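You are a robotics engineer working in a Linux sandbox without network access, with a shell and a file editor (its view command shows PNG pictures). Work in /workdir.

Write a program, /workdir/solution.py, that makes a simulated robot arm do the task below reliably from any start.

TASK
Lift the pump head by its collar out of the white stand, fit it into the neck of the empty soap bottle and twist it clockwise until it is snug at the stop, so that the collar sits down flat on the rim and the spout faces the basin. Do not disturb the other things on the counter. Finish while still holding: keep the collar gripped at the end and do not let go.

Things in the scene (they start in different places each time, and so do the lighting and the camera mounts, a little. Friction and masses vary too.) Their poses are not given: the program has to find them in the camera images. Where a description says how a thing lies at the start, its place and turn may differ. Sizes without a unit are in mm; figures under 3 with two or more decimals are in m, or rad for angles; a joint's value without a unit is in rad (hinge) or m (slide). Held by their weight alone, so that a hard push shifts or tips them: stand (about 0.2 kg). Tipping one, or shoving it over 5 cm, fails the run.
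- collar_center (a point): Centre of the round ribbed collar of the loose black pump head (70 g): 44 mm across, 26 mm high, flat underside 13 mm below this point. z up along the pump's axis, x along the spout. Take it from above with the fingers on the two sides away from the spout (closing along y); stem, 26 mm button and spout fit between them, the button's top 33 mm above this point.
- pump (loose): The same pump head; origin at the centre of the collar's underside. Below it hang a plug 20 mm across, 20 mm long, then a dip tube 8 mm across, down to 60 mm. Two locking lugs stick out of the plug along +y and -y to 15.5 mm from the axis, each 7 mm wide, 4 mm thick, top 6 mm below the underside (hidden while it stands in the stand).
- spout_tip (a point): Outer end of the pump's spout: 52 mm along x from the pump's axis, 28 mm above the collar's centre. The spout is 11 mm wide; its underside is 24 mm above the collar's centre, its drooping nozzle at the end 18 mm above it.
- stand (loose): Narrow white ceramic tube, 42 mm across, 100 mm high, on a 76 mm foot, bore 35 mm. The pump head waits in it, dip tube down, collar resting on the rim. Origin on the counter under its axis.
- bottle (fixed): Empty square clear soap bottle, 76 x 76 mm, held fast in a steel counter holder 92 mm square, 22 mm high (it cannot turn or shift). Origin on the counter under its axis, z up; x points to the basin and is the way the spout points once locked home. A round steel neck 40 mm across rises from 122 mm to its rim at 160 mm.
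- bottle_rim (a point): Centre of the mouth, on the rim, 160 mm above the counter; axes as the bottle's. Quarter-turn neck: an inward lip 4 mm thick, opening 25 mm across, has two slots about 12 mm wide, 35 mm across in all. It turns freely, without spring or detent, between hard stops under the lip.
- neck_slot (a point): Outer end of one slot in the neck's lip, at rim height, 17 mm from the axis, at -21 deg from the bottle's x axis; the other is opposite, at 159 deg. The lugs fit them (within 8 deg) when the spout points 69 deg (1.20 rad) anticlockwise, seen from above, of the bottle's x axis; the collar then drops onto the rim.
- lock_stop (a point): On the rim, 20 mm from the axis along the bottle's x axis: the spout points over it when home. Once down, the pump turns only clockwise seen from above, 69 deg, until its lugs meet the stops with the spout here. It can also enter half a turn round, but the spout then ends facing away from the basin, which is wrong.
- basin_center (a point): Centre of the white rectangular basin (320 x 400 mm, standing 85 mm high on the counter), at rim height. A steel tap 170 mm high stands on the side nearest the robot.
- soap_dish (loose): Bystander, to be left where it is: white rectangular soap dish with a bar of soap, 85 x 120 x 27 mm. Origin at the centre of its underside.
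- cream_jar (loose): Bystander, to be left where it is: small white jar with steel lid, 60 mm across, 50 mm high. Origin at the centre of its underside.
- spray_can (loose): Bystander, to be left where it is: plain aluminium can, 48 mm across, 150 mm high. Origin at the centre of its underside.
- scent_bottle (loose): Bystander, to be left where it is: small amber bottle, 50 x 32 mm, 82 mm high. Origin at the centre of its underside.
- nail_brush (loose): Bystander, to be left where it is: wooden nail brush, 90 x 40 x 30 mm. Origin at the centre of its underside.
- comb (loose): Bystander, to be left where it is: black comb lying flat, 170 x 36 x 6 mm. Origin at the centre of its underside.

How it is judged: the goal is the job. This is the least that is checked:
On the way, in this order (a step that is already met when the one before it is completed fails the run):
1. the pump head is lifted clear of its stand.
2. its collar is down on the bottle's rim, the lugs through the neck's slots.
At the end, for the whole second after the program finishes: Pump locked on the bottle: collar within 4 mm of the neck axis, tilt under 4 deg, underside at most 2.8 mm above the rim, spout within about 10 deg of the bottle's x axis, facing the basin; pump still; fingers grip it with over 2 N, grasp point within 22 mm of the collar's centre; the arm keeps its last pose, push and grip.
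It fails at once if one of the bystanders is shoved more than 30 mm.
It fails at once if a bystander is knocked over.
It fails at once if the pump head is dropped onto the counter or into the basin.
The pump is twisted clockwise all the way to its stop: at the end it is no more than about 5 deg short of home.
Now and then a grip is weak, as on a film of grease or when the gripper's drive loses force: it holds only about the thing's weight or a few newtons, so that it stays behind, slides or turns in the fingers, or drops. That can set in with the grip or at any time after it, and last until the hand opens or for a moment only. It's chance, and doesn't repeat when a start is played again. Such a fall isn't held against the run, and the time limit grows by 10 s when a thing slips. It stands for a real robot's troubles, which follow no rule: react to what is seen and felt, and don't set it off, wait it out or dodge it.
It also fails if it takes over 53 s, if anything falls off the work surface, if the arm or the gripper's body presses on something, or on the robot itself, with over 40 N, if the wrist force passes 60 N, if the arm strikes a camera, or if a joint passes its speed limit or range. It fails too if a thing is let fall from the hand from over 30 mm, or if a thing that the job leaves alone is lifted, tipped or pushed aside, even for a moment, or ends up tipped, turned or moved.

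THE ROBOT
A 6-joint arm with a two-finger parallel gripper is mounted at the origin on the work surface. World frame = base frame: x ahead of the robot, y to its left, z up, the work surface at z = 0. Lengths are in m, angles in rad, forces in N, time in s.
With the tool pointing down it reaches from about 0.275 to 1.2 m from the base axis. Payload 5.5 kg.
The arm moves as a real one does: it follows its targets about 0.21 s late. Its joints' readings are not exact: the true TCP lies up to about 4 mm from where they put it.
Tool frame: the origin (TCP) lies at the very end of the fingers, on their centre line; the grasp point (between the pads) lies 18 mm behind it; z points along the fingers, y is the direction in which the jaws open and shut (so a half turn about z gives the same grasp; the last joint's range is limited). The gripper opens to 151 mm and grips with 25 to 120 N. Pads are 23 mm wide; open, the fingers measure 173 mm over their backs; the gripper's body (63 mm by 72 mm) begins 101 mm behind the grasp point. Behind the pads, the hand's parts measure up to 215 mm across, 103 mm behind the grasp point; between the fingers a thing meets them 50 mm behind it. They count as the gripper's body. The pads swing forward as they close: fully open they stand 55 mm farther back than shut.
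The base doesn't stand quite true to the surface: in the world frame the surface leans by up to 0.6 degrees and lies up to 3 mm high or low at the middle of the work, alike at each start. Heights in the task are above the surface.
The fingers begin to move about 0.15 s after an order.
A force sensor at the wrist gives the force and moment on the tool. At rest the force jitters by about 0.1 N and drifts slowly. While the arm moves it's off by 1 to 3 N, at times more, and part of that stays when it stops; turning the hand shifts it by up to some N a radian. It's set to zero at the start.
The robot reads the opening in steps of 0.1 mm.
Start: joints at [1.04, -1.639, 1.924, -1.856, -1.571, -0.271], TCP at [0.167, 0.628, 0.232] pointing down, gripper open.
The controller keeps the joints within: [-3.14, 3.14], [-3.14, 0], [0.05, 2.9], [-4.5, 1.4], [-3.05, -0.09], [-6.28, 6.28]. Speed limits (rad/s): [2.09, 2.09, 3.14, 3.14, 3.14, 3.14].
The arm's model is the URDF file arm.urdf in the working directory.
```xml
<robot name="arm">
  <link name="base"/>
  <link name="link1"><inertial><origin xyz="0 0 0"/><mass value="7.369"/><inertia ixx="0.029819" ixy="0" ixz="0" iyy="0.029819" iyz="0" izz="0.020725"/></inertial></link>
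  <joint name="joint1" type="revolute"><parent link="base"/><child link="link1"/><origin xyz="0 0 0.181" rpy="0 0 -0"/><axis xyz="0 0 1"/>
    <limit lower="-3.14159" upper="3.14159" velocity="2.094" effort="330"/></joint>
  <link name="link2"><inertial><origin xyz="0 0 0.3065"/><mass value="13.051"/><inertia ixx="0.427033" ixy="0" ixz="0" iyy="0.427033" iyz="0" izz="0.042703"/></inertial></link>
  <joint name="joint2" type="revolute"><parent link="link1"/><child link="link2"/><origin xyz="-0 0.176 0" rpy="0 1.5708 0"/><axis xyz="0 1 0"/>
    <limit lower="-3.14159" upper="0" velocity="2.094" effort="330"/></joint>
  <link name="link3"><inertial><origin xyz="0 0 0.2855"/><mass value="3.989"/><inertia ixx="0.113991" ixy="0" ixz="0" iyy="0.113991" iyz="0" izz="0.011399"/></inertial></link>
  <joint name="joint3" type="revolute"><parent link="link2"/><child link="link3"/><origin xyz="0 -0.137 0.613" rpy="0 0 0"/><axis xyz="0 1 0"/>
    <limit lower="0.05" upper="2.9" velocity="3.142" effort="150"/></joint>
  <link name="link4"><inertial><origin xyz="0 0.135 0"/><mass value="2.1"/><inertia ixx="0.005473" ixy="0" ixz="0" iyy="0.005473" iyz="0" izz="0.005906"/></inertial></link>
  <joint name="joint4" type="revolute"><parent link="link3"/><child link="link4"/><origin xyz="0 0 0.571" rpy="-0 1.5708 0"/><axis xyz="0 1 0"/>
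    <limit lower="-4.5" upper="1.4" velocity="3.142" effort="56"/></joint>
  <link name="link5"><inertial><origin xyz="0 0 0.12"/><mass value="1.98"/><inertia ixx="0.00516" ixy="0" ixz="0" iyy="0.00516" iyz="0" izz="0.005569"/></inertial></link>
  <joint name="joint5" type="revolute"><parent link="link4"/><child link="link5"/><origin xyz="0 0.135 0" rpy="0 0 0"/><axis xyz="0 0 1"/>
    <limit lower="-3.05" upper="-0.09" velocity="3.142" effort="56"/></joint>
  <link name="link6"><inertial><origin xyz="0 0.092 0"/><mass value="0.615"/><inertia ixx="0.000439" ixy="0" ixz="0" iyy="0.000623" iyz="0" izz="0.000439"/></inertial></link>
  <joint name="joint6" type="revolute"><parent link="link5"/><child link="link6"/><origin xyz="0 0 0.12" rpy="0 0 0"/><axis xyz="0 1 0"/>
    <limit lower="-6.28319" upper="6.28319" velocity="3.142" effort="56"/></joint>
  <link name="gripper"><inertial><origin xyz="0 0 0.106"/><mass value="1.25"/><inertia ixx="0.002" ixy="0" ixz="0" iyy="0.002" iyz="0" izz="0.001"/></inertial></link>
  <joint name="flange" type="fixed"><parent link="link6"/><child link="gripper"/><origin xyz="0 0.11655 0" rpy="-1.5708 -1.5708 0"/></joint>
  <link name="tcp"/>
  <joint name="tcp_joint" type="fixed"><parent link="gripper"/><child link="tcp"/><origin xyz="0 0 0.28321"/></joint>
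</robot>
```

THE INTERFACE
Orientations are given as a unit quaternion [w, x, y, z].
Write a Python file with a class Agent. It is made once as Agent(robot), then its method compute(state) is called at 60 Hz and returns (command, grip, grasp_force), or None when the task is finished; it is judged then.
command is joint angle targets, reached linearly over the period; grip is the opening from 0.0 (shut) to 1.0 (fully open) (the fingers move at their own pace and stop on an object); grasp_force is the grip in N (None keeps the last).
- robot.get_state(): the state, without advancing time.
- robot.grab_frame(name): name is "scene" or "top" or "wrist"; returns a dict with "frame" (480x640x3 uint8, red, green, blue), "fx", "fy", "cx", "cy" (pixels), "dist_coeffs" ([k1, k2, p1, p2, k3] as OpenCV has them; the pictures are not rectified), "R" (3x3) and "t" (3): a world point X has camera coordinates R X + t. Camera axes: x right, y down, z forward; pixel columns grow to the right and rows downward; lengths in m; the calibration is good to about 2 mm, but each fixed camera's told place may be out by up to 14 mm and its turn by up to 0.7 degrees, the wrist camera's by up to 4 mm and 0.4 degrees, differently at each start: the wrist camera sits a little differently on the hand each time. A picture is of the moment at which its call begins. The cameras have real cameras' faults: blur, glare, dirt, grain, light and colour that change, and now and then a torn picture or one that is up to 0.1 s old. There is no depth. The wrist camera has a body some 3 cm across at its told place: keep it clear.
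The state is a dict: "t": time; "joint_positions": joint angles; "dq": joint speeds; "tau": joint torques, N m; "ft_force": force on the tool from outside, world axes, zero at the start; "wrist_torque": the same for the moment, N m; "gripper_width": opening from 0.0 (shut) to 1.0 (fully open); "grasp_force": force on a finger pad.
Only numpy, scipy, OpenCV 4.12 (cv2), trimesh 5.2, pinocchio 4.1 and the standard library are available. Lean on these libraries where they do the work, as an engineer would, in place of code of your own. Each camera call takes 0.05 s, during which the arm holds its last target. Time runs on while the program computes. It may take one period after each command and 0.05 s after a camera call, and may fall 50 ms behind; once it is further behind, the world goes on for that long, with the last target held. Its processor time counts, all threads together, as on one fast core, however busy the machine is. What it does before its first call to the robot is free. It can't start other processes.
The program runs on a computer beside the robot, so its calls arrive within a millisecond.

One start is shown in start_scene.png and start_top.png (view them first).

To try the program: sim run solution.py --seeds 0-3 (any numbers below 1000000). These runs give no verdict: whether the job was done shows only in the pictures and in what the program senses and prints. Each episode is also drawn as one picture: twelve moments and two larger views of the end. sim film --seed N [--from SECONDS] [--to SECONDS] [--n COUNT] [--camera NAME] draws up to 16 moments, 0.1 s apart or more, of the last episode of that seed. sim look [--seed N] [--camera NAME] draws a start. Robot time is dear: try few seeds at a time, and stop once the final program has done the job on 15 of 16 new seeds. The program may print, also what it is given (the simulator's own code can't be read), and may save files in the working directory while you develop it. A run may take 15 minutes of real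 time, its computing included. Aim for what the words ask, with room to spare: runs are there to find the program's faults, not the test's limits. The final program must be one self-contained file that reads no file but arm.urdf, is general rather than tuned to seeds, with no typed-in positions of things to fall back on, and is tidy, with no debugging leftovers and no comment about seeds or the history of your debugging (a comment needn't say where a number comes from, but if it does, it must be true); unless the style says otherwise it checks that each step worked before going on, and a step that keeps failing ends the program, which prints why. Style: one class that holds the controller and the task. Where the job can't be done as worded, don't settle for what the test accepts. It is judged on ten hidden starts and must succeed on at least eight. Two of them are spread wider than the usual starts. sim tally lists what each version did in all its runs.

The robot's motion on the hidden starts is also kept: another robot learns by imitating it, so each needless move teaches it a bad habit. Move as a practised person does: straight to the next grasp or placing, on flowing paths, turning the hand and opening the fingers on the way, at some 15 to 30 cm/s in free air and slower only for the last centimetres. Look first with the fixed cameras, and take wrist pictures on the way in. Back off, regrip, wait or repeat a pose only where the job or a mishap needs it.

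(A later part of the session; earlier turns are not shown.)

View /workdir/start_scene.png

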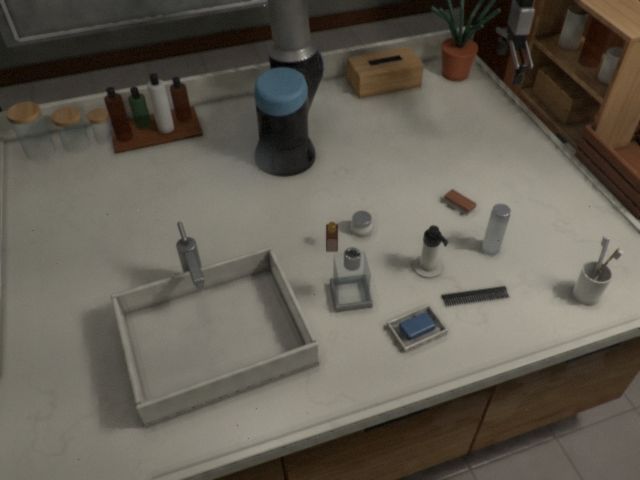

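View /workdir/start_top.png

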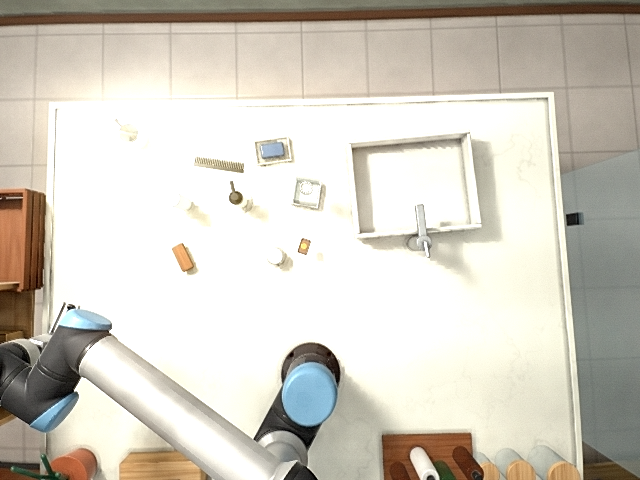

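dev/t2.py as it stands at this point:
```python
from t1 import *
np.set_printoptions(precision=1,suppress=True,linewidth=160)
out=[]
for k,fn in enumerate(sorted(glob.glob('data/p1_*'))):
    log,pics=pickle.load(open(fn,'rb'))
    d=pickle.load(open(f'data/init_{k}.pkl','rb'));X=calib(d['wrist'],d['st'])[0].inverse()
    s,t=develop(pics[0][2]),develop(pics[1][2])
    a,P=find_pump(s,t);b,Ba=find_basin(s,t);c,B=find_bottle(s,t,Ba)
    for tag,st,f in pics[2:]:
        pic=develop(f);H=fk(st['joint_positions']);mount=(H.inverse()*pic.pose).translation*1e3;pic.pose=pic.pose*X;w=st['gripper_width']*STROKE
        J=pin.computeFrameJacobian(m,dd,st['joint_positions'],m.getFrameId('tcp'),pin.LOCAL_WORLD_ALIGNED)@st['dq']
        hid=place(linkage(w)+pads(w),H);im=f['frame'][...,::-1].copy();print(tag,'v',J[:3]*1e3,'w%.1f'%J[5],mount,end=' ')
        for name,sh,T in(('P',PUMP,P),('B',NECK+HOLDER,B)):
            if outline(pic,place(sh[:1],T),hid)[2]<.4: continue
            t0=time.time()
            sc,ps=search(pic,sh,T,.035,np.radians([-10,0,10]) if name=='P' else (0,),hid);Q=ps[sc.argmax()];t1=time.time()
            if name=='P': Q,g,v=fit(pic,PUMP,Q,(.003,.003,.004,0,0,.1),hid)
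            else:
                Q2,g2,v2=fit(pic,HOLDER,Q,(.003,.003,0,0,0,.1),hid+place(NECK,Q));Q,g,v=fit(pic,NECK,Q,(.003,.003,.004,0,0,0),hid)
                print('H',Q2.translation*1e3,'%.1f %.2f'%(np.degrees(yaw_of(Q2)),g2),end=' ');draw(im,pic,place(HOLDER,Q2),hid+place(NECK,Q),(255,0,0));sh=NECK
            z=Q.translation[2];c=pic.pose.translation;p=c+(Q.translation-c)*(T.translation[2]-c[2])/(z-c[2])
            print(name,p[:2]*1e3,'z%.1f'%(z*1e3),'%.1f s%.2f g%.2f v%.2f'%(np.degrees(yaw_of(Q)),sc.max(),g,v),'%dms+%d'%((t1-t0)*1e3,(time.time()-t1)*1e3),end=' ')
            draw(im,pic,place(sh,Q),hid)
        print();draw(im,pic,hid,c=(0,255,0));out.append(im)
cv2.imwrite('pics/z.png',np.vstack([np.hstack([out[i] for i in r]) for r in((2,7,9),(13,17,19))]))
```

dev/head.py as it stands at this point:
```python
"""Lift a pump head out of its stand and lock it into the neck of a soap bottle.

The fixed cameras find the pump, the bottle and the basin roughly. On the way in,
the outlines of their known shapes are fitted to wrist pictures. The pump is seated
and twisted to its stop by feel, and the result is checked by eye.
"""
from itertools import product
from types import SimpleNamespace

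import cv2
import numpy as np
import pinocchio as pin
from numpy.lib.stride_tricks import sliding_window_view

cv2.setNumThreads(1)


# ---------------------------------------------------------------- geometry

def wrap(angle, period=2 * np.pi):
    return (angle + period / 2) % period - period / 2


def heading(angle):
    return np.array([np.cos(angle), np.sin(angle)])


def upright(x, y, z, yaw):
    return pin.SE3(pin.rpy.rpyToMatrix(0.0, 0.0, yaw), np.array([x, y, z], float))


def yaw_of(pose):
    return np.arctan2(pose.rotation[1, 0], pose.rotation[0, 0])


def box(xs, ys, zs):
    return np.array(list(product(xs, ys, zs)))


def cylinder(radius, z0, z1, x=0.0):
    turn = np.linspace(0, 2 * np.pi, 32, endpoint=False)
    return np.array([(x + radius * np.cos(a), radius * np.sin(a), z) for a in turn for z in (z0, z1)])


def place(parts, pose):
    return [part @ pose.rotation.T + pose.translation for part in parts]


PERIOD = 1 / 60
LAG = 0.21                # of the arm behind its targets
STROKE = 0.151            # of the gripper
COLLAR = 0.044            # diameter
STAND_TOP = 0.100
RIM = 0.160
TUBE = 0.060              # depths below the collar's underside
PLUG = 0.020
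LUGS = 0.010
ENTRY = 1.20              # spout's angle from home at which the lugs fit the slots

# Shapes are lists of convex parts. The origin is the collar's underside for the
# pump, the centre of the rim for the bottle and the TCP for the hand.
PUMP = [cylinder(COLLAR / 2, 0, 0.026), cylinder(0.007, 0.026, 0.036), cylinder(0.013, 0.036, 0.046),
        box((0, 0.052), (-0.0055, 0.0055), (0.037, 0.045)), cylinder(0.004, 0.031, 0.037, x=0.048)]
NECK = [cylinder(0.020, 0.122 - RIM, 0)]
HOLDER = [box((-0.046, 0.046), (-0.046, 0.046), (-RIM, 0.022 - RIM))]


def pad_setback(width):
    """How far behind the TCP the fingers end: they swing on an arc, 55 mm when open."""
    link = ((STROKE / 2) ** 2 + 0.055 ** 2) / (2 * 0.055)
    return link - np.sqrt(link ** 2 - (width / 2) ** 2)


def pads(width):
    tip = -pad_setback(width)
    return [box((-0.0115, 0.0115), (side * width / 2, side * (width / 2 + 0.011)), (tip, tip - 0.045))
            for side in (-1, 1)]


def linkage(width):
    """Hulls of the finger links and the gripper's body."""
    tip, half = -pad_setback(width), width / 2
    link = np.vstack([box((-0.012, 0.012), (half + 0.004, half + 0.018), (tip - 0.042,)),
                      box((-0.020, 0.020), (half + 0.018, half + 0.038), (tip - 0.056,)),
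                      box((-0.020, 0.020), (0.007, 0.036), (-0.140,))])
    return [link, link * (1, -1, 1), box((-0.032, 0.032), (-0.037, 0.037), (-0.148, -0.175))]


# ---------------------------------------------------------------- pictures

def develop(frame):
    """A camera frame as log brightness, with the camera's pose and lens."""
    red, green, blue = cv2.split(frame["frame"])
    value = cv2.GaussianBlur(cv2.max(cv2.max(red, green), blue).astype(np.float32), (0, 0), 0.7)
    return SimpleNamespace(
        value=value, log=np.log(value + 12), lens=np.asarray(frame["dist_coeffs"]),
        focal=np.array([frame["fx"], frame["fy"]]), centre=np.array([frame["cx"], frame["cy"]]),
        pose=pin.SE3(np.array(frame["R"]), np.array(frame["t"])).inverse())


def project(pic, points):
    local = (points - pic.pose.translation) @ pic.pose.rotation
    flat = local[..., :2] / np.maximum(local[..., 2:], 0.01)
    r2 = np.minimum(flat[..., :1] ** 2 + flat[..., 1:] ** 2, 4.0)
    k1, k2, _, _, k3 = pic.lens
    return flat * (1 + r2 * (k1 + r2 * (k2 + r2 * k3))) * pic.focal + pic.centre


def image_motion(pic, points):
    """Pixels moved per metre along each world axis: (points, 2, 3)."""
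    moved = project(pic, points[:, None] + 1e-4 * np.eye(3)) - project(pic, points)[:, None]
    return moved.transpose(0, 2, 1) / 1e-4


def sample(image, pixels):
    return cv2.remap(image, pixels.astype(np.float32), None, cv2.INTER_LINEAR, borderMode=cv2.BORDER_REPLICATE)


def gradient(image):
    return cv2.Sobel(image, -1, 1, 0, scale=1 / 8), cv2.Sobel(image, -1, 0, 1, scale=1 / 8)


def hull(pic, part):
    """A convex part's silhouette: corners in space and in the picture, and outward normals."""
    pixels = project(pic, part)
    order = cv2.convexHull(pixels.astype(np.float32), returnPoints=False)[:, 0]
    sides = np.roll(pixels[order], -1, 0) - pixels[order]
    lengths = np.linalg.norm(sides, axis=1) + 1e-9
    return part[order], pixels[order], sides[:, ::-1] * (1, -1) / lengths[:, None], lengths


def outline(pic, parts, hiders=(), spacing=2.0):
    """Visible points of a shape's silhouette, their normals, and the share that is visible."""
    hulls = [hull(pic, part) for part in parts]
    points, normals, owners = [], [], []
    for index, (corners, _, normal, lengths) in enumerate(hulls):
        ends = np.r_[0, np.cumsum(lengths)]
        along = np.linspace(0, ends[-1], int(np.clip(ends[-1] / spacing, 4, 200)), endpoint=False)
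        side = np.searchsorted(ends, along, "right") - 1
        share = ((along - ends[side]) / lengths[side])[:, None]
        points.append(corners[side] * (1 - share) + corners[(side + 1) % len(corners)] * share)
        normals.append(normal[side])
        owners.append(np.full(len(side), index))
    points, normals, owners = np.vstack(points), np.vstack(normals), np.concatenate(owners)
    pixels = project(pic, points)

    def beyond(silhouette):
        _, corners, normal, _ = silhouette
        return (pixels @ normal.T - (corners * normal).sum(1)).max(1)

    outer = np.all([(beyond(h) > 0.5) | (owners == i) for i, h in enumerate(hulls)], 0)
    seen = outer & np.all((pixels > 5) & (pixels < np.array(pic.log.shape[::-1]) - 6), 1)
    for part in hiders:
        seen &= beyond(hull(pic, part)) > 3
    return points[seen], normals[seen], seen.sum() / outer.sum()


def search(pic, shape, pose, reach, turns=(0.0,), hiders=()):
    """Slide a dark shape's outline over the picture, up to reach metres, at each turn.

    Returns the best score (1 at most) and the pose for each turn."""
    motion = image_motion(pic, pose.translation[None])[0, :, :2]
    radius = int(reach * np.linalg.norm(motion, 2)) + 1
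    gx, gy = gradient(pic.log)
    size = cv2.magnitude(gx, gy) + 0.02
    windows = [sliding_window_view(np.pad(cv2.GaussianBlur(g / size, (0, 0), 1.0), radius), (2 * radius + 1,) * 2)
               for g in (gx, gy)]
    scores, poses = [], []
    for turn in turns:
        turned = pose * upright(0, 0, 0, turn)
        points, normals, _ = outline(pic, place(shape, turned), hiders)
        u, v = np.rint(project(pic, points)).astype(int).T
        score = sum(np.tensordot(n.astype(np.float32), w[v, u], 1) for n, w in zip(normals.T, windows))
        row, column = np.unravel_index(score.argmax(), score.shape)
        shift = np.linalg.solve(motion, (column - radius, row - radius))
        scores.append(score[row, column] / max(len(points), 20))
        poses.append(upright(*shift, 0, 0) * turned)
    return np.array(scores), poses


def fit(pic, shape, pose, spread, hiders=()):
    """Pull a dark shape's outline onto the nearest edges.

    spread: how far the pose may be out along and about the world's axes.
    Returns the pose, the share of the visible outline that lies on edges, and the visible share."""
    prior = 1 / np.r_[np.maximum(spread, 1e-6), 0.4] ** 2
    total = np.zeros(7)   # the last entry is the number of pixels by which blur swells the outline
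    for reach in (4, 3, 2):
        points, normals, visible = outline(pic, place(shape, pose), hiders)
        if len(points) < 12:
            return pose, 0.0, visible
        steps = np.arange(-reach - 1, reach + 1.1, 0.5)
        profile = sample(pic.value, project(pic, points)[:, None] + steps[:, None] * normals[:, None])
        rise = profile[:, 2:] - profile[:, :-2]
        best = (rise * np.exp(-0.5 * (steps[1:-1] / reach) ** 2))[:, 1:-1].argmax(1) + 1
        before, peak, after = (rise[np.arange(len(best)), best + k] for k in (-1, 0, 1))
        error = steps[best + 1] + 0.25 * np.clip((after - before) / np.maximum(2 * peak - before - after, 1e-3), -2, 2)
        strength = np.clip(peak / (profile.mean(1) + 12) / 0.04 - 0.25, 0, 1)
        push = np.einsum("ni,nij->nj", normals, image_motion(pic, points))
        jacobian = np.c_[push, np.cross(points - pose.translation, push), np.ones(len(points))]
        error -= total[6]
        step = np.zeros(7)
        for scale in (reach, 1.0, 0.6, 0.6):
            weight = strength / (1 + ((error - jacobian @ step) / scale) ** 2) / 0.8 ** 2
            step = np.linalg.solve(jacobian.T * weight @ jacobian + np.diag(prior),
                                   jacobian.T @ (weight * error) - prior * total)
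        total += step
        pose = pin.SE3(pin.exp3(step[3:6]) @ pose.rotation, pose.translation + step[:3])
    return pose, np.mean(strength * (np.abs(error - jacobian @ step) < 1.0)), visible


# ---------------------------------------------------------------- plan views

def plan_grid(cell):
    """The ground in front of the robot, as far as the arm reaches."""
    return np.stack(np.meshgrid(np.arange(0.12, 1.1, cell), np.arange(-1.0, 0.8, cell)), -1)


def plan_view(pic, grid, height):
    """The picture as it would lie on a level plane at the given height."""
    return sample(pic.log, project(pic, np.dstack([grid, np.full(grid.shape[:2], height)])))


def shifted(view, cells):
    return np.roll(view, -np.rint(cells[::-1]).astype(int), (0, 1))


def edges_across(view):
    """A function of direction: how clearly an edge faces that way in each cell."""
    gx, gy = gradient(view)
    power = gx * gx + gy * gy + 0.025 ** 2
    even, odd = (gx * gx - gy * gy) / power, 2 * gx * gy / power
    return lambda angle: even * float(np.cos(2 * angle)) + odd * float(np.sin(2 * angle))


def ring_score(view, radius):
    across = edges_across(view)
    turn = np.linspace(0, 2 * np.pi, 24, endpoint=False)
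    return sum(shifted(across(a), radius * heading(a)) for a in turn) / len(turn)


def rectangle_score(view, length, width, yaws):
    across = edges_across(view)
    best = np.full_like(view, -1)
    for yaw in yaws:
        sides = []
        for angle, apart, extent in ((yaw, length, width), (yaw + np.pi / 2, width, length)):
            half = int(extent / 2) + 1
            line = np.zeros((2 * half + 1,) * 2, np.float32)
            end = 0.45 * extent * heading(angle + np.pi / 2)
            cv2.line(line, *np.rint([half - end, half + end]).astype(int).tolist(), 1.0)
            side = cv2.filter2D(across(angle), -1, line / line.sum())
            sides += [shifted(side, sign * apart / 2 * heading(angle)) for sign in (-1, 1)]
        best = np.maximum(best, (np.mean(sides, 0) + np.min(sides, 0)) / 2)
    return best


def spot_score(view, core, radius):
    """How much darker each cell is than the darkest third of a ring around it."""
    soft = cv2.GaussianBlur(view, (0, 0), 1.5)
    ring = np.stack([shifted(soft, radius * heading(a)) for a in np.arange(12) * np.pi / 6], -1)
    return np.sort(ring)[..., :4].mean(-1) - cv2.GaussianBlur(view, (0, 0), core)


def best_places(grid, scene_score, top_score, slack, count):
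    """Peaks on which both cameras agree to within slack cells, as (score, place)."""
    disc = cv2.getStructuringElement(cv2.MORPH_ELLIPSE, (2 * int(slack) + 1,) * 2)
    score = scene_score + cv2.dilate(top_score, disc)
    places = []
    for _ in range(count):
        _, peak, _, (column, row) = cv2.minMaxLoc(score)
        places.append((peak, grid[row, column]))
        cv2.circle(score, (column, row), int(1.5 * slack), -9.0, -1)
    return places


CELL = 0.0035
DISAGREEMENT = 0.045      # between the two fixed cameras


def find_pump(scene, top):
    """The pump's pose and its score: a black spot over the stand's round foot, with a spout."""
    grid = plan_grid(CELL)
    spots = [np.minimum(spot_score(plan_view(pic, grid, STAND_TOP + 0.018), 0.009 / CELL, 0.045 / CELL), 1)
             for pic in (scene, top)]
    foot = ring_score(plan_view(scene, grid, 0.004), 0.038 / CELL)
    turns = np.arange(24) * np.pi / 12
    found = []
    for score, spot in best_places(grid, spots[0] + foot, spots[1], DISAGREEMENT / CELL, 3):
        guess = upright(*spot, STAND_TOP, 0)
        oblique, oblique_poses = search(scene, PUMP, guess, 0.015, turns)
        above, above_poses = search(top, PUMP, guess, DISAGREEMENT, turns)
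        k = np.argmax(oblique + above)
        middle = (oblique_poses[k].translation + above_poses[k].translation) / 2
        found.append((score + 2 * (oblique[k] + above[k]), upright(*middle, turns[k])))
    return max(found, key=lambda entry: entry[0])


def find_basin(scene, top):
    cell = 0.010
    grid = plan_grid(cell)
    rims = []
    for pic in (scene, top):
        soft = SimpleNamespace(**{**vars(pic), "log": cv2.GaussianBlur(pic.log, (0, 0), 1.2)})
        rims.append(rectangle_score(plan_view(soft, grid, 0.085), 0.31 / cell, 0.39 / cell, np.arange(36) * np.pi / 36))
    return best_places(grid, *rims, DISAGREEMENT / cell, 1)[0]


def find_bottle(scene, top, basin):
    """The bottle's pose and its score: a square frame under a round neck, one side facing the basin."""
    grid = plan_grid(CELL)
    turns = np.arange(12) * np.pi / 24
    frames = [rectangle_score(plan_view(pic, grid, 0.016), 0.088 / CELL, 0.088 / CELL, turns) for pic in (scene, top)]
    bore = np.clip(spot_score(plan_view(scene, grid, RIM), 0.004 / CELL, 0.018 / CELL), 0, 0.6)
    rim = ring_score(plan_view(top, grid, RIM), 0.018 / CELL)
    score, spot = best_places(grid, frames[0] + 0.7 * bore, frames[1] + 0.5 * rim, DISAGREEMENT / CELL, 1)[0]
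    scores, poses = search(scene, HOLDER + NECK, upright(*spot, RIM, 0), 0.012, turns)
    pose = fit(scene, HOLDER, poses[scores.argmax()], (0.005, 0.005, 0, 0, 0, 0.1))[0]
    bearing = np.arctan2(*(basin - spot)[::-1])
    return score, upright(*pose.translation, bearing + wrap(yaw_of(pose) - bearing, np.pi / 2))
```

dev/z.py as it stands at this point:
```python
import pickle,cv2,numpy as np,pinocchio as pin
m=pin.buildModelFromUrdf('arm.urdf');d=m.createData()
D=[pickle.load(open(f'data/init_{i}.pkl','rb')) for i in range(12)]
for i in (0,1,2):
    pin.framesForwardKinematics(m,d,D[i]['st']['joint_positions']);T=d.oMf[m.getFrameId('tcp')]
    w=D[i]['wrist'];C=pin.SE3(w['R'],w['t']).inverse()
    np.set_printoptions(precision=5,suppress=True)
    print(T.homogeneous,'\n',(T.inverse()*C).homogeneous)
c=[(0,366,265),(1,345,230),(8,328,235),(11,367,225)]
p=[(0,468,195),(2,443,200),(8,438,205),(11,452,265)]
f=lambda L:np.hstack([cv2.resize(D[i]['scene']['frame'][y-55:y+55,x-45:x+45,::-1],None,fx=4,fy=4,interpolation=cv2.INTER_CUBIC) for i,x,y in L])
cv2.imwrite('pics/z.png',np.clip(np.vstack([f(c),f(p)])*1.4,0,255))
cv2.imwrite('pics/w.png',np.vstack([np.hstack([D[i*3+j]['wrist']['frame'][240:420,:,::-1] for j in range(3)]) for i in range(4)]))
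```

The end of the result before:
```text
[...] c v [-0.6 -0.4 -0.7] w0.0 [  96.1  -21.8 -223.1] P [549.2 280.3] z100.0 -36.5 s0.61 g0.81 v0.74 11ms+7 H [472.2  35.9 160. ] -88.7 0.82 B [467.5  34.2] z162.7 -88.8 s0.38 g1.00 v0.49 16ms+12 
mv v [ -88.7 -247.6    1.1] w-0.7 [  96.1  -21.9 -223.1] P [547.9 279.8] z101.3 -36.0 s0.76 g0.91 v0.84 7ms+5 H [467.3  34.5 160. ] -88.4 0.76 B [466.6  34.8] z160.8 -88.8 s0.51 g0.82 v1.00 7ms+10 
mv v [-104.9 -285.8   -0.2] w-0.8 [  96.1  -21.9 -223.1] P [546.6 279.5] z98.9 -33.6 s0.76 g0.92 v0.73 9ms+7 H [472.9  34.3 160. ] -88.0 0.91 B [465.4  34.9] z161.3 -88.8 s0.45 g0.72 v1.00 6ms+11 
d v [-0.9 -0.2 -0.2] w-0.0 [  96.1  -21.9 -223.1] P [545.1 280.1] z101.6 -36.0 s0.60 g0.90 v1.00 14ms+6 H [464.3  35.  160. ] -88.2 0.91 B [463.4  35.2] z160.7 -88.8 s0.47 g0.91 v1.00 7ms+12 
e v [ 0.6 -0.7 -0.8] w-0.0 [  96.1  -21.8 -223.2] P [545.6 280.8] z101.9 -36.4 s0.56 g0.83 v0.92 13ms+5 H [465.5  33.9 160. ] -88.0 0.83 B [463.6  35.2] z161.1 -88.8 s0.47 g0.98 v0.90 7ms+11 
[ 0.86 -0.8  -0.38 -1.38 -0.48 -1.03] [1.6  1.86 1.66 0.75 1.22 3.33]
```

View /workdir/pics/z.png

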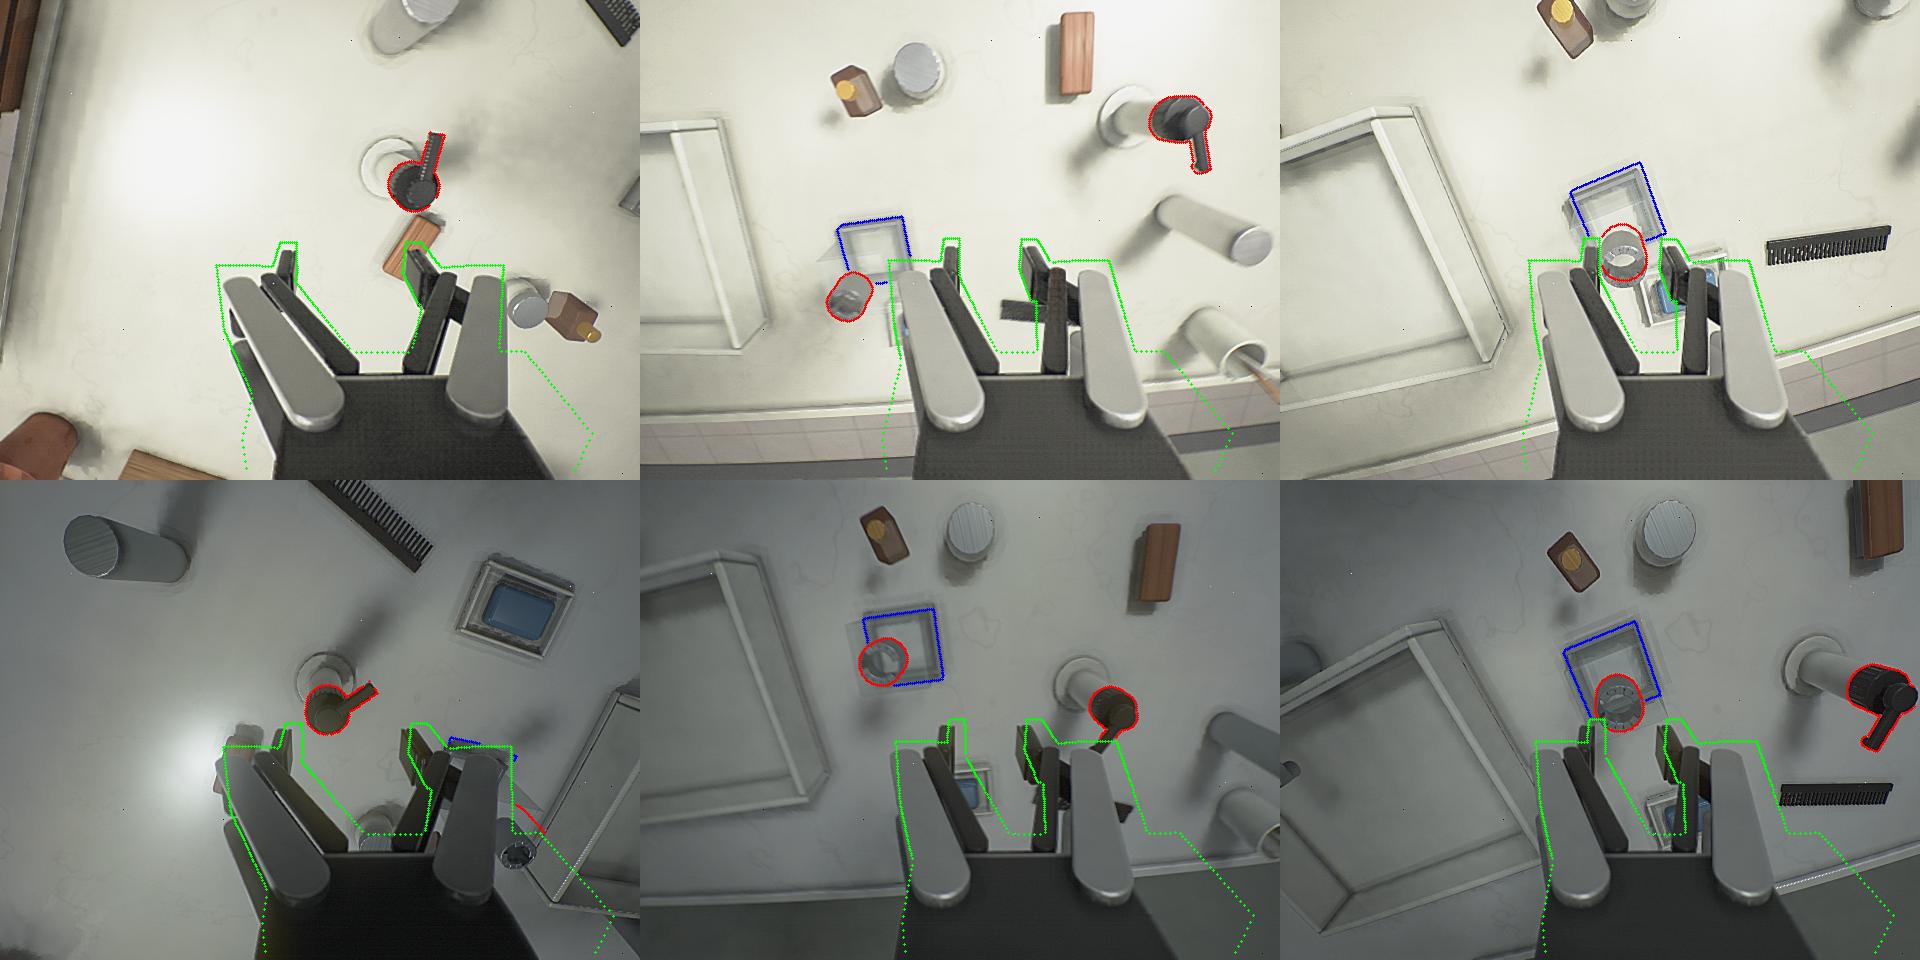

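```bash
cd /workdir; sed -i "s/\[0\].inverse()$/[0]/" dev/t2.py; OMP_NUM_THREADS=1 python3 dev/t2.py
```

```text
mv v [ 153.6 -125.9   -7.7] w-0.6 [  96.1  -21.9 -223.1] P [440.8 399.6] z98.8 16.4 s0.71 g0.82 v0.82 19ms+8 
mv v [ 213.8 -177.5  -10.1] w-0.9 [  96.1  -21.9 -223.1] P [439.6 401.1] z102.3 17.7 s0.82 g0.85 v1.00 17ms+8 
mv v [ 149.1 -126.3   -7. ] w-0.6 [  96.1  -21.8 -223.1] P [437.9 402.7] z103.3 16.6 s0.77 g0.97 v1.00 11ms+7 
a v [ 0.2 -0.1 -0.1] w-0.0 [  96.1  -21.8 -223.1] P [437.7 403.4] z100.7 17.1 s0.75 g0.98 v1.00 15ms+6 
b v [-0.  -0.3 -0.3] w0.0 [  96.1  -21.9 -223.1] P [437.6 403.1] z102.1 17.0 s0.73 g0.90 v1.00 16ms+8 
c v [-0.6  0.7 -0.1] w0.0 [  96.1  -21.8 -223.1] P [441.2 403.6] z99.2 17.8 s0.57 g0.95 v0.61 13ms+7 
mv v [ 161.7 -377.3    0.8] w-0.7 [  96.1  -21.9 -223.1] P [439.7 404.2] z104.0 17.8 s0.74 g0.97 v1.00 14ms+7 H [594.7  39.  160. ] -87.5 0.94 B [594.6  38.1] z162.3 -88.3 s0.61 g0.99 v1.00 8ms+13 
mv v [ 181.4 -438.5   -0. ] w-0.8 [  96.1  -21.9 -223.1] P [439.3 405.5] z101.5 17.0 s0.71 g0.92 v1.00 15ms+7 H [595.5  39.1 160. ] -87.5 0.72 B [594.   39.4] z161.3 -88.3 s0.59 g0.93 v1.00 7ms+13 
d v [ 0.5 -0.6 -0.5] w-0.0 [  96.1  -21.9 -223.1] H [595.1  39.8 160. ] -88.0 0.87 B [593.2  40.9] z162.1 -88.3 s0.41 g0.90 v0.90 9ms+14 
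e v [ 0.7  0.4 -0.6] w0.0 [  96.1  -21.9 -223.1] H [594.  41. 160.] -87.4 0.79 B [593.4  41. ] z162.5 -88.3 s0.41 g0.90 v0.79 10ms+12 
mv v [ 237.6 -206.9   -6.7] w-0.6 [  96.1  -21.9 -223.1] 
mv v [ 329.3 -293.5   -9.9] w-0.9 [  96.1  -21.9 -223.1] P [543.7 281.4] z98.8 -36.2 s0.76 g0.81 v0.94 17ms+9 H [461.4  40.  160. ] -88.1 0.90 B [461.2  40. ] z159.3 -88.8 s0.55 g0.98 v0.83 8ms+13 
mv v [ 229.2 -211.6   -7.7] w-0.6 [  96.1  -21.9 -223.1] P [541.6 283.7] z100.0 -36.2 s0.73 g0.99 v1.00 15ms+8 H [474.4  42.1 160. ] -88.6 0.70 B [461.2  40.7] z160.0 -88.8 s0.40 g0.82 v1.00 8ms+15 
a v [ 1.  -0.2  0.8] w-0.0 [  96.1  -21.9 -223.1] P [540.5 284.9] z103.8 -36.3 s0.62 g0.99 v1.00 14ms+9 H [473.6  42.5 160. ] -87.5 0.67 B [462.6  39.7] z160.3 -88.8 s0.24 g0.30 v0.51 10ms+13 
b v [ 0.2 -1.  -0.7] w-0.0 [  96.1  -21.9 -223.1] P [540.6 284.7] z104.4 -36.3 s0.56 g0.96 v1.00 17ms+9 H [461.5  43.1 160. ] -88.4 0.80 B [460.1  41.1] z158.3 -88.8 s0.38 g0.90 v0.45 9ms+13 
c v [-0.6 -0.4 -0.7] w0.0 [  96.1  -21.8 -223.1] P [543.8 285.8] z102.5 -36.3 s0.60 g0.87 v0.82 16ms+8 H [473.3  41.7 160. ] -87.5 0.52 B [474.4  41.7] z158.7 -88.8 s0.29 g0.07 v0.64 20ms+15 
mv v [ -88.7 -247.6    1.1] w-0.7 [  96.1  -21.9 -223.1] P [544.1 286. ] z100.2 -34.7 s0.74 g0.95 v0.71 15ms+10 H [463.1  41.3 160. ] -88.6 0.75 B [461.9  41.6] z160.2 -88.8 s0.47 g0.83 v1.00 9ms+14 
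mv v [-104.9 -285.8   -0.2] w-0.8 [  96.1  -21.9 -223.1] P [544.4 286.5] z99.5 -35.1 s0.77 g0.90 v0.83 14ms+9 H [470.4  41.5 160. ] -88.2 0.91 B [462.5  42.2] z161.1 -88.8 s0.49 g0.74 v1.00 10ms+15 
d v [-0.9 -0.2 -0.2] w-0.0 [  96.1  -21.9 -223.1] P [545.  287.4] z101.1 -36.0 s0.64 g0.89 v1.00 16ms+8 H [463.9  42.4 160. ] -88.4 0.92 B [462.5  42.7] z160.3 -88.8 s0.52 g0.90 v1.00 8ms+16 
e v [ 0.6 -0.7 -0.8] w-0.0 [  96.1  -21.8 -223.2] P [545.3 288.2] z101.7 -36.5 s0.64 g0.83 v0.92 14ms+9 H [464.9  41.5 160. ] -88.4 0.84 B [462.5  42.8] z161.1 -88.8 s0.54 g0.96 v1.00 9ms+13
```

```bash
cd /workdir; python3 - <<'E'
s=open('dev/head.py').read()
s=s.replace('''    across = edges_across(view)
    best = np.full_like(view, -1)
''','''    """For each yaw, how clearly all four sides of a rectangle surround each cell."""
    across = edges_across(view)
    scores = []
''').replace('''        best = np.maximum(best, (np.mean(sides, 0) + np.min(sides, 0)) / 2)
    return best
''','''        scores.append((np.mean(sides, 0) + np.min(sides, 0)) / 2)
    return np.array(scores)
''')
a=s.index('def find_basin');b=s.index('def find_bottle')
s=s[:a]+'''def find_basin(scene, top):
    """The basin's pose and its score: a large rectangular rim."""
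    cell = 0.010
    grid = plan_grid(cell)
    turns = np.arange(36) * np.pi / 36
    rims = []
    for pic in (scene, top):
        soft = SimpleNamespace(**{**vars(pic), "log": cv2.GaussianBlur(pic.log, (0, 0), 1.2)})
        rims.append(rectangle_score(plan_view(soft, grid, 0.085), 0.31 / cell, 0.39 / cell, turns))
    score, spot = best_places(grid, rims[0].max(0), rims[1].max(0), DISAGREEMENT / cell, 1)[0]
    near = np.linalg.norm(grid - spot, axis=-1) < DISAGREEMENT
    return score, upright(*spot, 0.085, turns[sum(rim[:, near].max(1) for rim in rims).argmax()])


'''+s[b:]
s=s.replace('''    frames = [rectangle_score(plan_view(pic, grid, 0.016), 0.088 / CELL, 0.088 / CELL, turns) for pic in (scene, top)]
''','''    frames = [rectangle_score(plan_view(pic, grid, 0.016), 0.088 / CELL, 0.088 / CELL, turns).max(0)
              for pic in (scene, top)]
''').replace('''    bearing = np.arctan2(*(basin - spot)[::-1])
''','''    bearing = np.arctan2(*(basin.translation[:2] - spot)[::-1])
    bearing += wrap(yaw_of(basin) - bearing, np.pi / 2) / 2
''').replace("from numpy.lib.stride_tricks import sliding_window_view\n","from numpy.lib.stride_tricks import sliding_window_view\nfrom scipy.optimize import least_squares\n")
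s+='''
def triangulate(sightings, height):
    """The point where the lines of sight meet, near the given height.

    A sighting is (camera position, point seen, its standard error). Stale or torn pictures are outvoted."""
    eyes, points, errors = (np.array(column) for column in zip(*sightings))
    slopes = (points - eyes)[:, :2] / (points - eyes)[:, 2:]

    def misfit(point):
        crossings = points[:, :2] + slopes * (point[2] - points[:, 2:])
        return np.r_[((crossings - point[:2]) / errors[:, None]).ravel(), (point[2] - height) / 0.003]

    starts = np.c_[points[:, :2] + slopes * (height - points[:, 2:]), np.full(len(points), height)]
    start = min(starts, key=lambda point: np.log1p(misfit(point) ** 2).sum())
    return least_squares(misfit, start, loss="cauchy", f_scale=1.5, x_scale=0.001, max_nfev=10).x

'''
open('dev/head.py','w').write(s)
E
cat > dev/agent.py <<'E'

# ---------------------------------------------------------------- the robot

POINTING_DOWN = pin.SE3(np.diag([1.0, -1.0, -1.0]), np.zeros(3))
CRUISE = 0.28             # m/s
TURN_RATE = 1.3           # rad/s
CREEP = 0.016             # m/s, where contact is expected
READY_WIDTH = 0.066
GRIP_FORCE = 40.0
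GRIP_DEPTH = 0.002        # of the TCP below the collar's underside
TOUCH = 4.0               # N
SNUG = 0.25               # N m


class GiveUp(Exception):
    """A step of the task keeps failing."""


class Agent:
    """The task is a generator that yields once per control period.

    The hand always points down, so its pose is (x, y, z, yaw). Its target is a base pose plus
    overlapping smooth strokes, which rounds corners and lets corrections blend in on the way."""

    def __init__(self, robot):
        self.robot = robot
        self.model = pin.buildModelFromUrdf("arm.urdf")
        self.data = self.model.createData()
        self.tcp_frame = self.model.getFrameId("tcp")
        self.joints = None
        self.strokes = []
        self.clock = self.time = self.lead = 0.0
        self.opening, self.grip_force = STROKE, GRIP_FORCE
        self.wrench = np.zeros(6)
        self.tare = np.zeros(6)
        self.camera_error = pin.SE3.Identity()
        self.held = None          # the pump's pose in the tool frame
        self.pump_sightings, self.pump_yaws = [], []
        self.neck_sightings, self.bottle_yaws = [], []
        self.task = self.run()

    def compute(self, state):
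        self.sense(state)
        try:
            next(self.task)
        except StopIteration:
            return None
        except GiveUp as reason:
            print(f"Giving up: {reason}")
            return None
        self.keep_time(self.robot.get_state()["t"])
        return self.solve_joints(self.target(self.clock + self.lead)), self.opening / STROKE, self.grip_force

    # ------------------------------------------------------------ sensing and motion

    def sense(self, state):
        joints = np.array(state["joint_positions"])
        jacobian = pin.computeFrameJacobian(self.model, self.data, joints, self.tcp_frame, pin.LOCAL_WORLD_ALIGNED)
        self.velocity = jacobian @ state["dq"]
        self.tcp = self.forward(joints)
        self.width = state["gripper_width"] * STROKE
        self.pad_force = state["grasp_force"]
        self.wrench += 0.5 * (np.r_[state["ft_force"], state["wrist_torque"]] - self.wrench)
        self.load = self.wrench - self.tare
        if self.joints is None:
            self.joints = joints
            self.base = self.hand = np.r_[self.tcp.translation, yaw_of(self.tcp)]
        self.hand = np.r_[self.tcp.translation, self.hand[3] + wrap(yaw_of(self.tcp) - self.hand[3])]
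        self.keep_time(state["t"])

    def keep_time(self, now):
        """Strokes run on a clock that waits out long computations, so that the target never leaps."""
        self.clock += min(now - self.time, 4 * PERIOD)
        self.time = now

    def forward(self, joints):
        pin.framesForwardKinematics(self.model, self.data, joints)
        return self.data.oMf[self.tcp_frame].copy()

    def solve_joints(self, pose):
        goal = upright(*pose) * POINTING_DOWN
        for _ in range(2):
            error = pin.log(self.forward(self.joints).actInv(goal)).vector
            jacobian = pin.computeFrameJacobian(self.model, self.data, self.joints, self.tcp_frame)
            self.joints = self.joints + np.linalg.solve(jacobian.T @ jacobian + 1e-6 * np.eye(6), jacobian.T @ error)
        return self.joints

    def target(self, clock):
        pose = self.base.copy()
        for start, duration, ramp, change in self.strokes:
            def covered(t):
                u = np.clip(t / ramp, 0, 1)
                return ramp * u ** 3 * (1 - u / 2) + max(t - ramp, 0)
            elapsed, span = clock - start, duration - ramp
            pose += change * (covered(elapsed) - covered(elapsed - span)) / span
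        return pose

    def aim(self):
        """Where the strokes under way will end."""
        return self.base + sum(stroke[3] for stroke in self.strokes)

    def glide(self, xy=None, z=None, yaw=None, speed=CRUISE, ramp=0.4, delay=0.0, at_least=0.0):
        """Add a stroke that brings the given coordinates to their goals. Returns when it will end."""
        change = np.zeros(4)
        for where, goal in ((slice(0, 2), xy), (2, z), (3, yaw)):
            if goal is not None:
                change[where] = goal - self.aim()[where]
        duration = max(ramp + max(np.linalg.norm(change[:3]) / speed, abs(change[3]) / TURN_RATE, ramp / 2), at_least)
        self.strokes.append((self.clock + delay, duration, ramp, change))
        return self.clock + delay + duration

    def halt(self):
        """Stop where the hand is."""
        self.base, self.strokes = self.hand.copy(), []

    def wait_until(self, clock):
        while self.clock < clock:
            yield

    def wait(self, seconds):
        yield from self.wait_until(self.clock + seconds)

    def zero_load(self):
        self.tare = self.wrench.copy()
        self.load = np.zeros(6)

    # ------------------------------------------------------------ looking

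    def snap(self):
        """A wrist picture. The target is held meanwhile, so it is first put ahead by half that time."""
        self.lead = 0.025
        yield
        self.lead = 0.0
        pic = develop(self.robot.grab_frame("wrist"))
        pic.pose = pic.pose * self.camera_error
        pic.tcp = self.tcp
        pic.hiders = place(pads(self.width) + linkage(self.width), self.tcp)
        return pic

    def sighting(self, pic, point, visible):
        """Its error grows with the speed, with the distance from the hand, and as less is seen."""
        arm = point - pic.tcp.translation
        speed = np.linalg.norm(self.velocity[:3] + np.cross(self.velocity[3:], arm))
        return pic.pose.translation, point, (0.0003 + 0.006 * speed + 0.005 * np.linalg.norm(arm)) / np.sqrt(visible)

    def calibrate_wrist_camera(self):
        """Find how the camera really sits on the hand from where it sees the fingertips."""
        for _ in range(4):
            pic = yield from self.snap()
            links = place(linkage(self.width), self.tcp)
            tool = pic.pose.actInv(self.tcp)
            _, (guess,) = search(pic, pads(self.width), self.tcp, 0.007, hiders=links)
            seen, support, _ = fit(pic, place(pads(self.width), tool), guess * tool.inverse(),
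                                   [0.003] * 3 + [0.004] * 3, links)
            if support > 0.6:
                self.camera_error = seen.actInv(pic.pose)
                return
        raise GiveUp("the wrist camera cannot make out the fingers")

    def survey(self):
        for _ in range(4):
            scene, top = (develop(self.robot.grab_frame(name)) for name in ("scene", "top"))
            pump_score, self.pump = find_pump(scene, top)
            basin_score, basin = find_basin(scene, top)
            bottle_score, self.bottle = find_bottle(scene, top, basin)
            if pump_score > 3.7 and basin_score > 0.7 and bottle_score > 1.2:
                self.bottle_yaws = [yaw_of(self.bottle)]
                return
            yield
        raise GiveUp("the fixed cameras do not show the pump, the bottle and the basin")

    def sight_pump(self, pic):
        """Refine the pose of the pump in its stand."""
        known = len(self.pump_sightings) >= 2
        scores, poses = search(pic, PUMP, self.pump, 0.012 if known else 0.045,
                               (0.0,) if known else np.arange(-2, 3) * 0.15, pic.hiders)
        seen, support, visible = fit(pic, PUMP, poses[scores.argmax()], (0.003, 0.003, 0.003, 0, 0, 0.1), pic.hiders)
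        if support > 0.65 and visible > 0.5:
            middle = np.array([0, 0, 0.022])
            self.pump_sightings.append(self.sighting(pic, seen.translation + middle, visible))
            self.pump_yaws.append(yaw_of(self.pump) + wrap(yaw_of(seen) - yaw_of(self.pump)))
            place_ = triangulate(self.pump_sightings, STAND_TOP + middle[2]) - middle
            self.pump = upright(*place_, np.median(self.pump_yaws[-3:]))

    def sight_bottle(self, pic):
        """Refine the bottle's place from its neck and its turn from the square holder."""
        hiders = pic.hiders + (place(PUMP, pic.tcp * self.held) if self.held else [])
        known = len(self.neck_sightings) >= 2
        if outline(pic, place(NECK, self.bottle), hiders)[2] < (0.25 if known else 0.6):
            return
        _, (guess,) = search(pic, NECK if known else NECK + HOLDER, self.bottle, 0.006 if known else 0.045, hiders=hiders)
        neck, support, visible = fit(pic, NECK, guess, (0.003, 0.003, 0.001, 0, 0, 0), hiders)
        if support < 0.6 or visible < 0.25:
            return
        self.neck_sightings.append(self.sighting(pic, neck.translation, visible))
        holder, support, visible = fit(pic, HOLDER, neck, (0.002, 0.002, 0, 0, 0, 0.05), hiders + place(NECK, neck))
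        if support > 0.6 and visible > 0.4:
            self.bottle_yaws.append(self.bottle_yaws[0] + wrap(yaw_of(holder) - self.bottle_yaws[0]))
        self.bottle = upright(*triangulate(self.neck_sightings, RIM), np.median(self.bottle_yaws))

    def sight_held(self, pic):
        """The pump's pose in the tool frame, or None if it is not between the fingers."""
        seen, support, _ = fit(pic, PUMP, pic.tcp * self.held, (0.002, 0.002, 0.004, 0, 0, 0.1), pic.hiders)
        return pic.tcp.actInv(seen) if support > 0.6 else None

    # ------------------------------------------------------------ the task

    def run(self):
        yield from self.calibrate_wrist_camera()
        yield from self.survey()
        yield from self.reach()
        yield from self.grip()
        yield from self.carry()
        yield from self.seat()
        yield from self.twist()

    def over_pump(self):
        return dict(xy=self.pump.translation[:2], yaw=self.hand[3] + wrap(yaw_of(self.pump) - self.hand[3]))

    def reach(self):
        self.opening = READY_WIDTH
        arrival = self.glide(z=STAND_TOP + 0.085, ramp=0.6, **self.over_pump())
        for before in (0.85, 0.5, 0.2):
            yield from self.wait_until(arrival - before)
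            pic = yield from self.snap()
            self.sight_pump(pic)
            self.glide(at_least=arrival - self.clock, ramp=0.25, **self.over_pump())
        bottom = self.glide(z=self.pump.translation[2] - GRIP_DEPTH, speed=0.15)
        for before in (0.65, 0.35):
            yield from self.wait_until(bottom - before)
            pic = yield from self.snap()
            self.sight_pump(pic)
            self.glide(z=self.pump.translation[2] - GRIP_DEPTH, ramp=0.2, **self.over_pump())
        yield from self.wait_until(bottom + 0.05)

    def grip(self):
        self.opening = 0.0
        deadline = self.clock + 1.2
        while self.clock < deadline and self.pad_force < 0.6 * GRIP_FORCE:
            yield
        yield from self.wait(0.1)
        self.held = self.tcp.actInv(self.pump)
        pic = yield from self.snap()
        self.held = self.sight_held(pic) or self.held

    def hand_for(self, spout_yaw, height):
        """The hand's pose that holds the pump on the neck's axis, its collar this far above the rim."""
        tcp = upright(*self.bottle.translation[:2], self.bottle.translation[2] + height, spout_yaw) * self.held.inverse()
        return dict(xy=tcp.translation[:2], z=tcp.translation[2], yaw=self.hand[3] + wrap(yaw_of(tcp) - self.hand[3]))

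    def at_entry(self, height):
        return self.hand_for(yaw_of(self.bottle) + ENTRY, height)

    def height(self):
        return (self.tcp * self.held).translation[2] - self.bottle.translation[2]

    def carry(self):
        hover = TUBE + 0.022
        goal = self.at_entry(hover)
        self.glide(z=goal["z"], speed=0.22)
        arrival = self.glide(xy=goal["xy"], yaw=goal["yaw"], ramp=0.55, delay=0.65)
        yield from self.wait(0.4)
        while self.clock < arrival + 0.1:
            pic = yield from self.snap()
            self.held = self.sight_held(pic) or self.held
            self.sight_bottle(pic)
            self.glide(at_least=arrival - self.clock, ramp=0.25, **self.at_entry(hover))
            yield from self.wait(0.22)

    def seat(self):
        end = self.glide(speed=0.09, ramp=0.3, **self.at_entry(PLUG + 0.004))
        self.zero_load()
        yield from self.wait_until(end - 0.3)
        end = self.glide(z=self.at_entry(-0.008)["z"], speed=CREEP, ramp=0.3)
        while self.clock < end + LAG and self.load[2] < TOUCH:
            yield
        self.halt()
        yield from self.wait(0.5)

    def twist(self):
        pivot = (self.tcp * self.held).translation[:2]
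        home = self.hand[3] - ENTRY
        self.zero_load()
        rate = 0
        while self.base[3] > home - 0.2 and self.load[5] < SNUG:
            rate += np.clip(np.clip(3 * (self.base[3] - home), 0.2, 1.0) - rate, -0.06, 0.06)
            self.base[:2] = pivot + upright(0, 0, 0, -rate * PERIOD).rotation[:2, :2] @ (self.base[:2] - pivot)
            self.base[3] -= rate * PERIOD
            yield
        self.base[3] = self.hand[3]
        yield from self.wait(0.5)
        pic = yield from self.snap()
        self.held = self.sight_held(pic) or self.held
E
cat > dev/wrap.py <<'E'

# ======== development logging
import pickle, time as _time
np.set_printoptions(precision=1,suppress=True,linewidth=200)
_Base=Agent;_fit=fit;_LOG={'ticks':[],'fits':[],'frames':[],'ev':[]}
def fit(pic,shape,pose,spread,hiders=()):
    r=_fit(pic,shape,pose,spread,hiders)
    name='PUMP' if shape is PUMP else 'NECK' if shape is NECK else 'HOLD' if shape is HOLDER else 'pads'
    _LOG['fits'].append((len(_LOG['frames'])-1,name,r[0].homogeneous,r[1],r[2],pic.pose.homogeneous,hiders));return r
class _R:
    def __init__(s,r): s.r=r
    def get_state(s): return s.r.get_state()
    def grab_frame(s,n):
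        st=s.r.get_state();f=s.r.grab_frame(n);_LOG['frames'].append((n,st,f));return f
class Agent(_Base):
    def __init__(s,r): super().__init__(_R(r));s.last=None
    def compute(s,st):
        try: o=super().compute(st)
        except Exception:
            import traceback;print(traceback.format_exc());o=None
        g=s.task;ph=[]
        while g is not None and g.gi_frame is not None:
            if g.gi_code.co_name not in('run','wait','wait_until','snap'): ph.append(g.gi_code.co_name)
            g=g.gi_yieldfrom
        ph='/'.join(ph)
        if ph!=s.last: _LOG['ev'].append('%.2f %s'%(st['t'],ph));s.last=ph
        H=lambda n:getattr(s,n).homogeneous if getattr(s,n,None) is not None else None
        _LOG['ticks'].append(dict(t=st['t'],ph=ph,hand=s.hand.copy(),tgt=s.target(s.clock),F=np.r_[st['ft_force'],st['wrist_torque']],load=s.load.copy(),w=s.width,gf=s.pad_force,v=s.velocity,held=H('held'),pump=H('pump'),bottle=H('bottle')))
        if o is None:
            key='%d_%d'%tuple(np.abs(_LOG['frames'][[f[0] for f in _LOG['frames']].index('scene')][2]['t'][:2])*1e4)
            fn=f'data/r_{key}_{int(_time.time())%100000}.pkl';pickle.dump(_LOG,open(fn,'wb'));print(fn,' | '.join(_LOG['ev']))
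            if s.held is not None:
                P=s.tcp*s.held;print('end: pump-bottle',(P.translation-s.bottle.translation)*1e3,'%.1f deg'%np.degrees(wrap(yaw_of(P)-yaw_of(s.bottle))),'held',s.held.translation*1e3,'%.1f'%np.degrees(yaw_of(s.held)),'bottle',s.bottle.translation*1e3,'F',s.wrench[:3],'Mz %.2f w %.1f gf %.0f'%(s.wrench[5],s.width*1e3,s.pad_force))
        return o
E
cat > dev/build.sh <<'E'
cat dev/head.py dev/agent.py > solution.py; cat solution.py dev/wrap.py $1 > dev/logged.py
E
cat > dev/show.py <<'E'
import sys,pickle;sys.path.insert(0,'.')
from solution import *
np.set_printoptions(precision=1,suppress=True,linewidth=200,sign=' ')
L=pickle.load(open(sys.argv[1],'rb'))
if sys.argv[2]=='t':
    a,b,n=map(float,sys.argv[3:6])
    for k in [k for k in L['ticks'] if a<=k['t']<=b][::int(n)]:
        s=(1e3,1e3,1e3,57.3);print('%.2f'%k['t'],k['ph'][-10:],k['hand']*s,(k['tgt']-k['hand'])*s,'F',k['F'][:3],'M',k['F'][3:]*100,'w%.1f g%.0f v%.0f'%(k['w']*1e3,k['gf'],np.linalg.norm(k['v'][:3])*1e3))
else:
    m=pin.buildModelFromUrdf('arm.urdf');dd=m.createData();ims=[]
    for i,(n,st,f) in enumerate(L['frames']):
        if n!='wrist':continue
        pin.framesForwardKinematics(m,dd,st['joint_positions']);H=dd.oMf[m.getFrameId('tcp')]
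        im=f['frame'][...,::-1].copy();pic=develop(f);print(i,'%.2f'%st['t'],end=' ')
        for j,name,T,g,v,C,hid in L['fits']:
            if j!=i or name=='pads':continue
            pic.pose=pin.SE3(C);T=pin.SE3(T);print('|',name,T.translation*1e3,'%.1f g%.2f v%.2f'%(np.degrees(yaw_of(T)),g,v),end=' ')
            if name=='PUMP' and st['gripper_width']<.35:print('tool',H.actInv(T).translation*1e3,'%.1f'%np.degrees(yaw_of(H.actInv(T))),end='')
            for u in project(pic,outline(pic,place({'PUMP':PUMP,'NECK':NECK,'HOLD':HOLDER}[name],T),hid,4)[0]): im[int(round(u[1])),int(round(u[0]))]=(0,0,255) if g>.6 else (255,0,255)
        print();im=im[90:390,220:600].copy();cv2.putText(im,'%d %.2f'%(i,st['t']),(5,15),0,.5,(255,0,0));ims.append(im)
    if len(sys.argv)>3: ims=ims[int(sys.argv[3]):]
    ims=ims[:25];ims+=[ims[0]*0]*(-len(ims)%5)
    cv2.imwrite('pics/z.png',np.vstack([np.hstack(ims[i:i+5]) for i in range(0,len(ims),5)]))
E
sh dev/build.sh; sim run dev/logged.py --seeds 0-1
```

```text
seed 0: ran (13.97 s, 0.72 s of it while the program computed)
  peaks (forces smoothed over 0.04 s; joint_speed as a share of its limit): {'wrist_N': 16.21, 'joint_speed': 0.32}
  printed:
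    data/r_1764_2950_23157.pkl 0.00 calibrate_wrist_camera | 0.02 reach | 3.50 grip | 3.93 carry | 6.83 seat | 9.88 twist | 12.62 
    end: pump-bottle [ 0.4  1.1 -1.5] -1.6 deg held [-1.3  0.2  1. ] -0.2 bottle [591.9  42.2 160.7] F [1.  3.8 1.9] Mz 0.19 w 42.2 gf 41
seed 1: ran (13.27 s, 0.68 s of it while the program computed)
  peaks (forces smoothed over 0.04 s; joint_speed as a share of its limit): {'wrist_N': 16.58, 'joint_speed': 0.32}
  printed:
    data/r_1947_3054_23158.pkl 0.00 calibrate_wrist_camera | 0.02 reach | 4.03 grip | 4.47 carry | 6.88 seat | 8.53 twist | 11.92 
    end: pump-bottle [ 0.7  0.5 22. ] -9.6 deg held [-0.8  0.1 -2. ] -0.3 bottle [482.5  34.5 160. ] F [-0.5  0.8  1.3] Mz -0.01 w 42.3 gf 41
seed 0 drawn, picture: /workdir/pics/film_40_0.png
seed 1 drawn, picture: /workdir/pics/film_40_1.png
2 run
```

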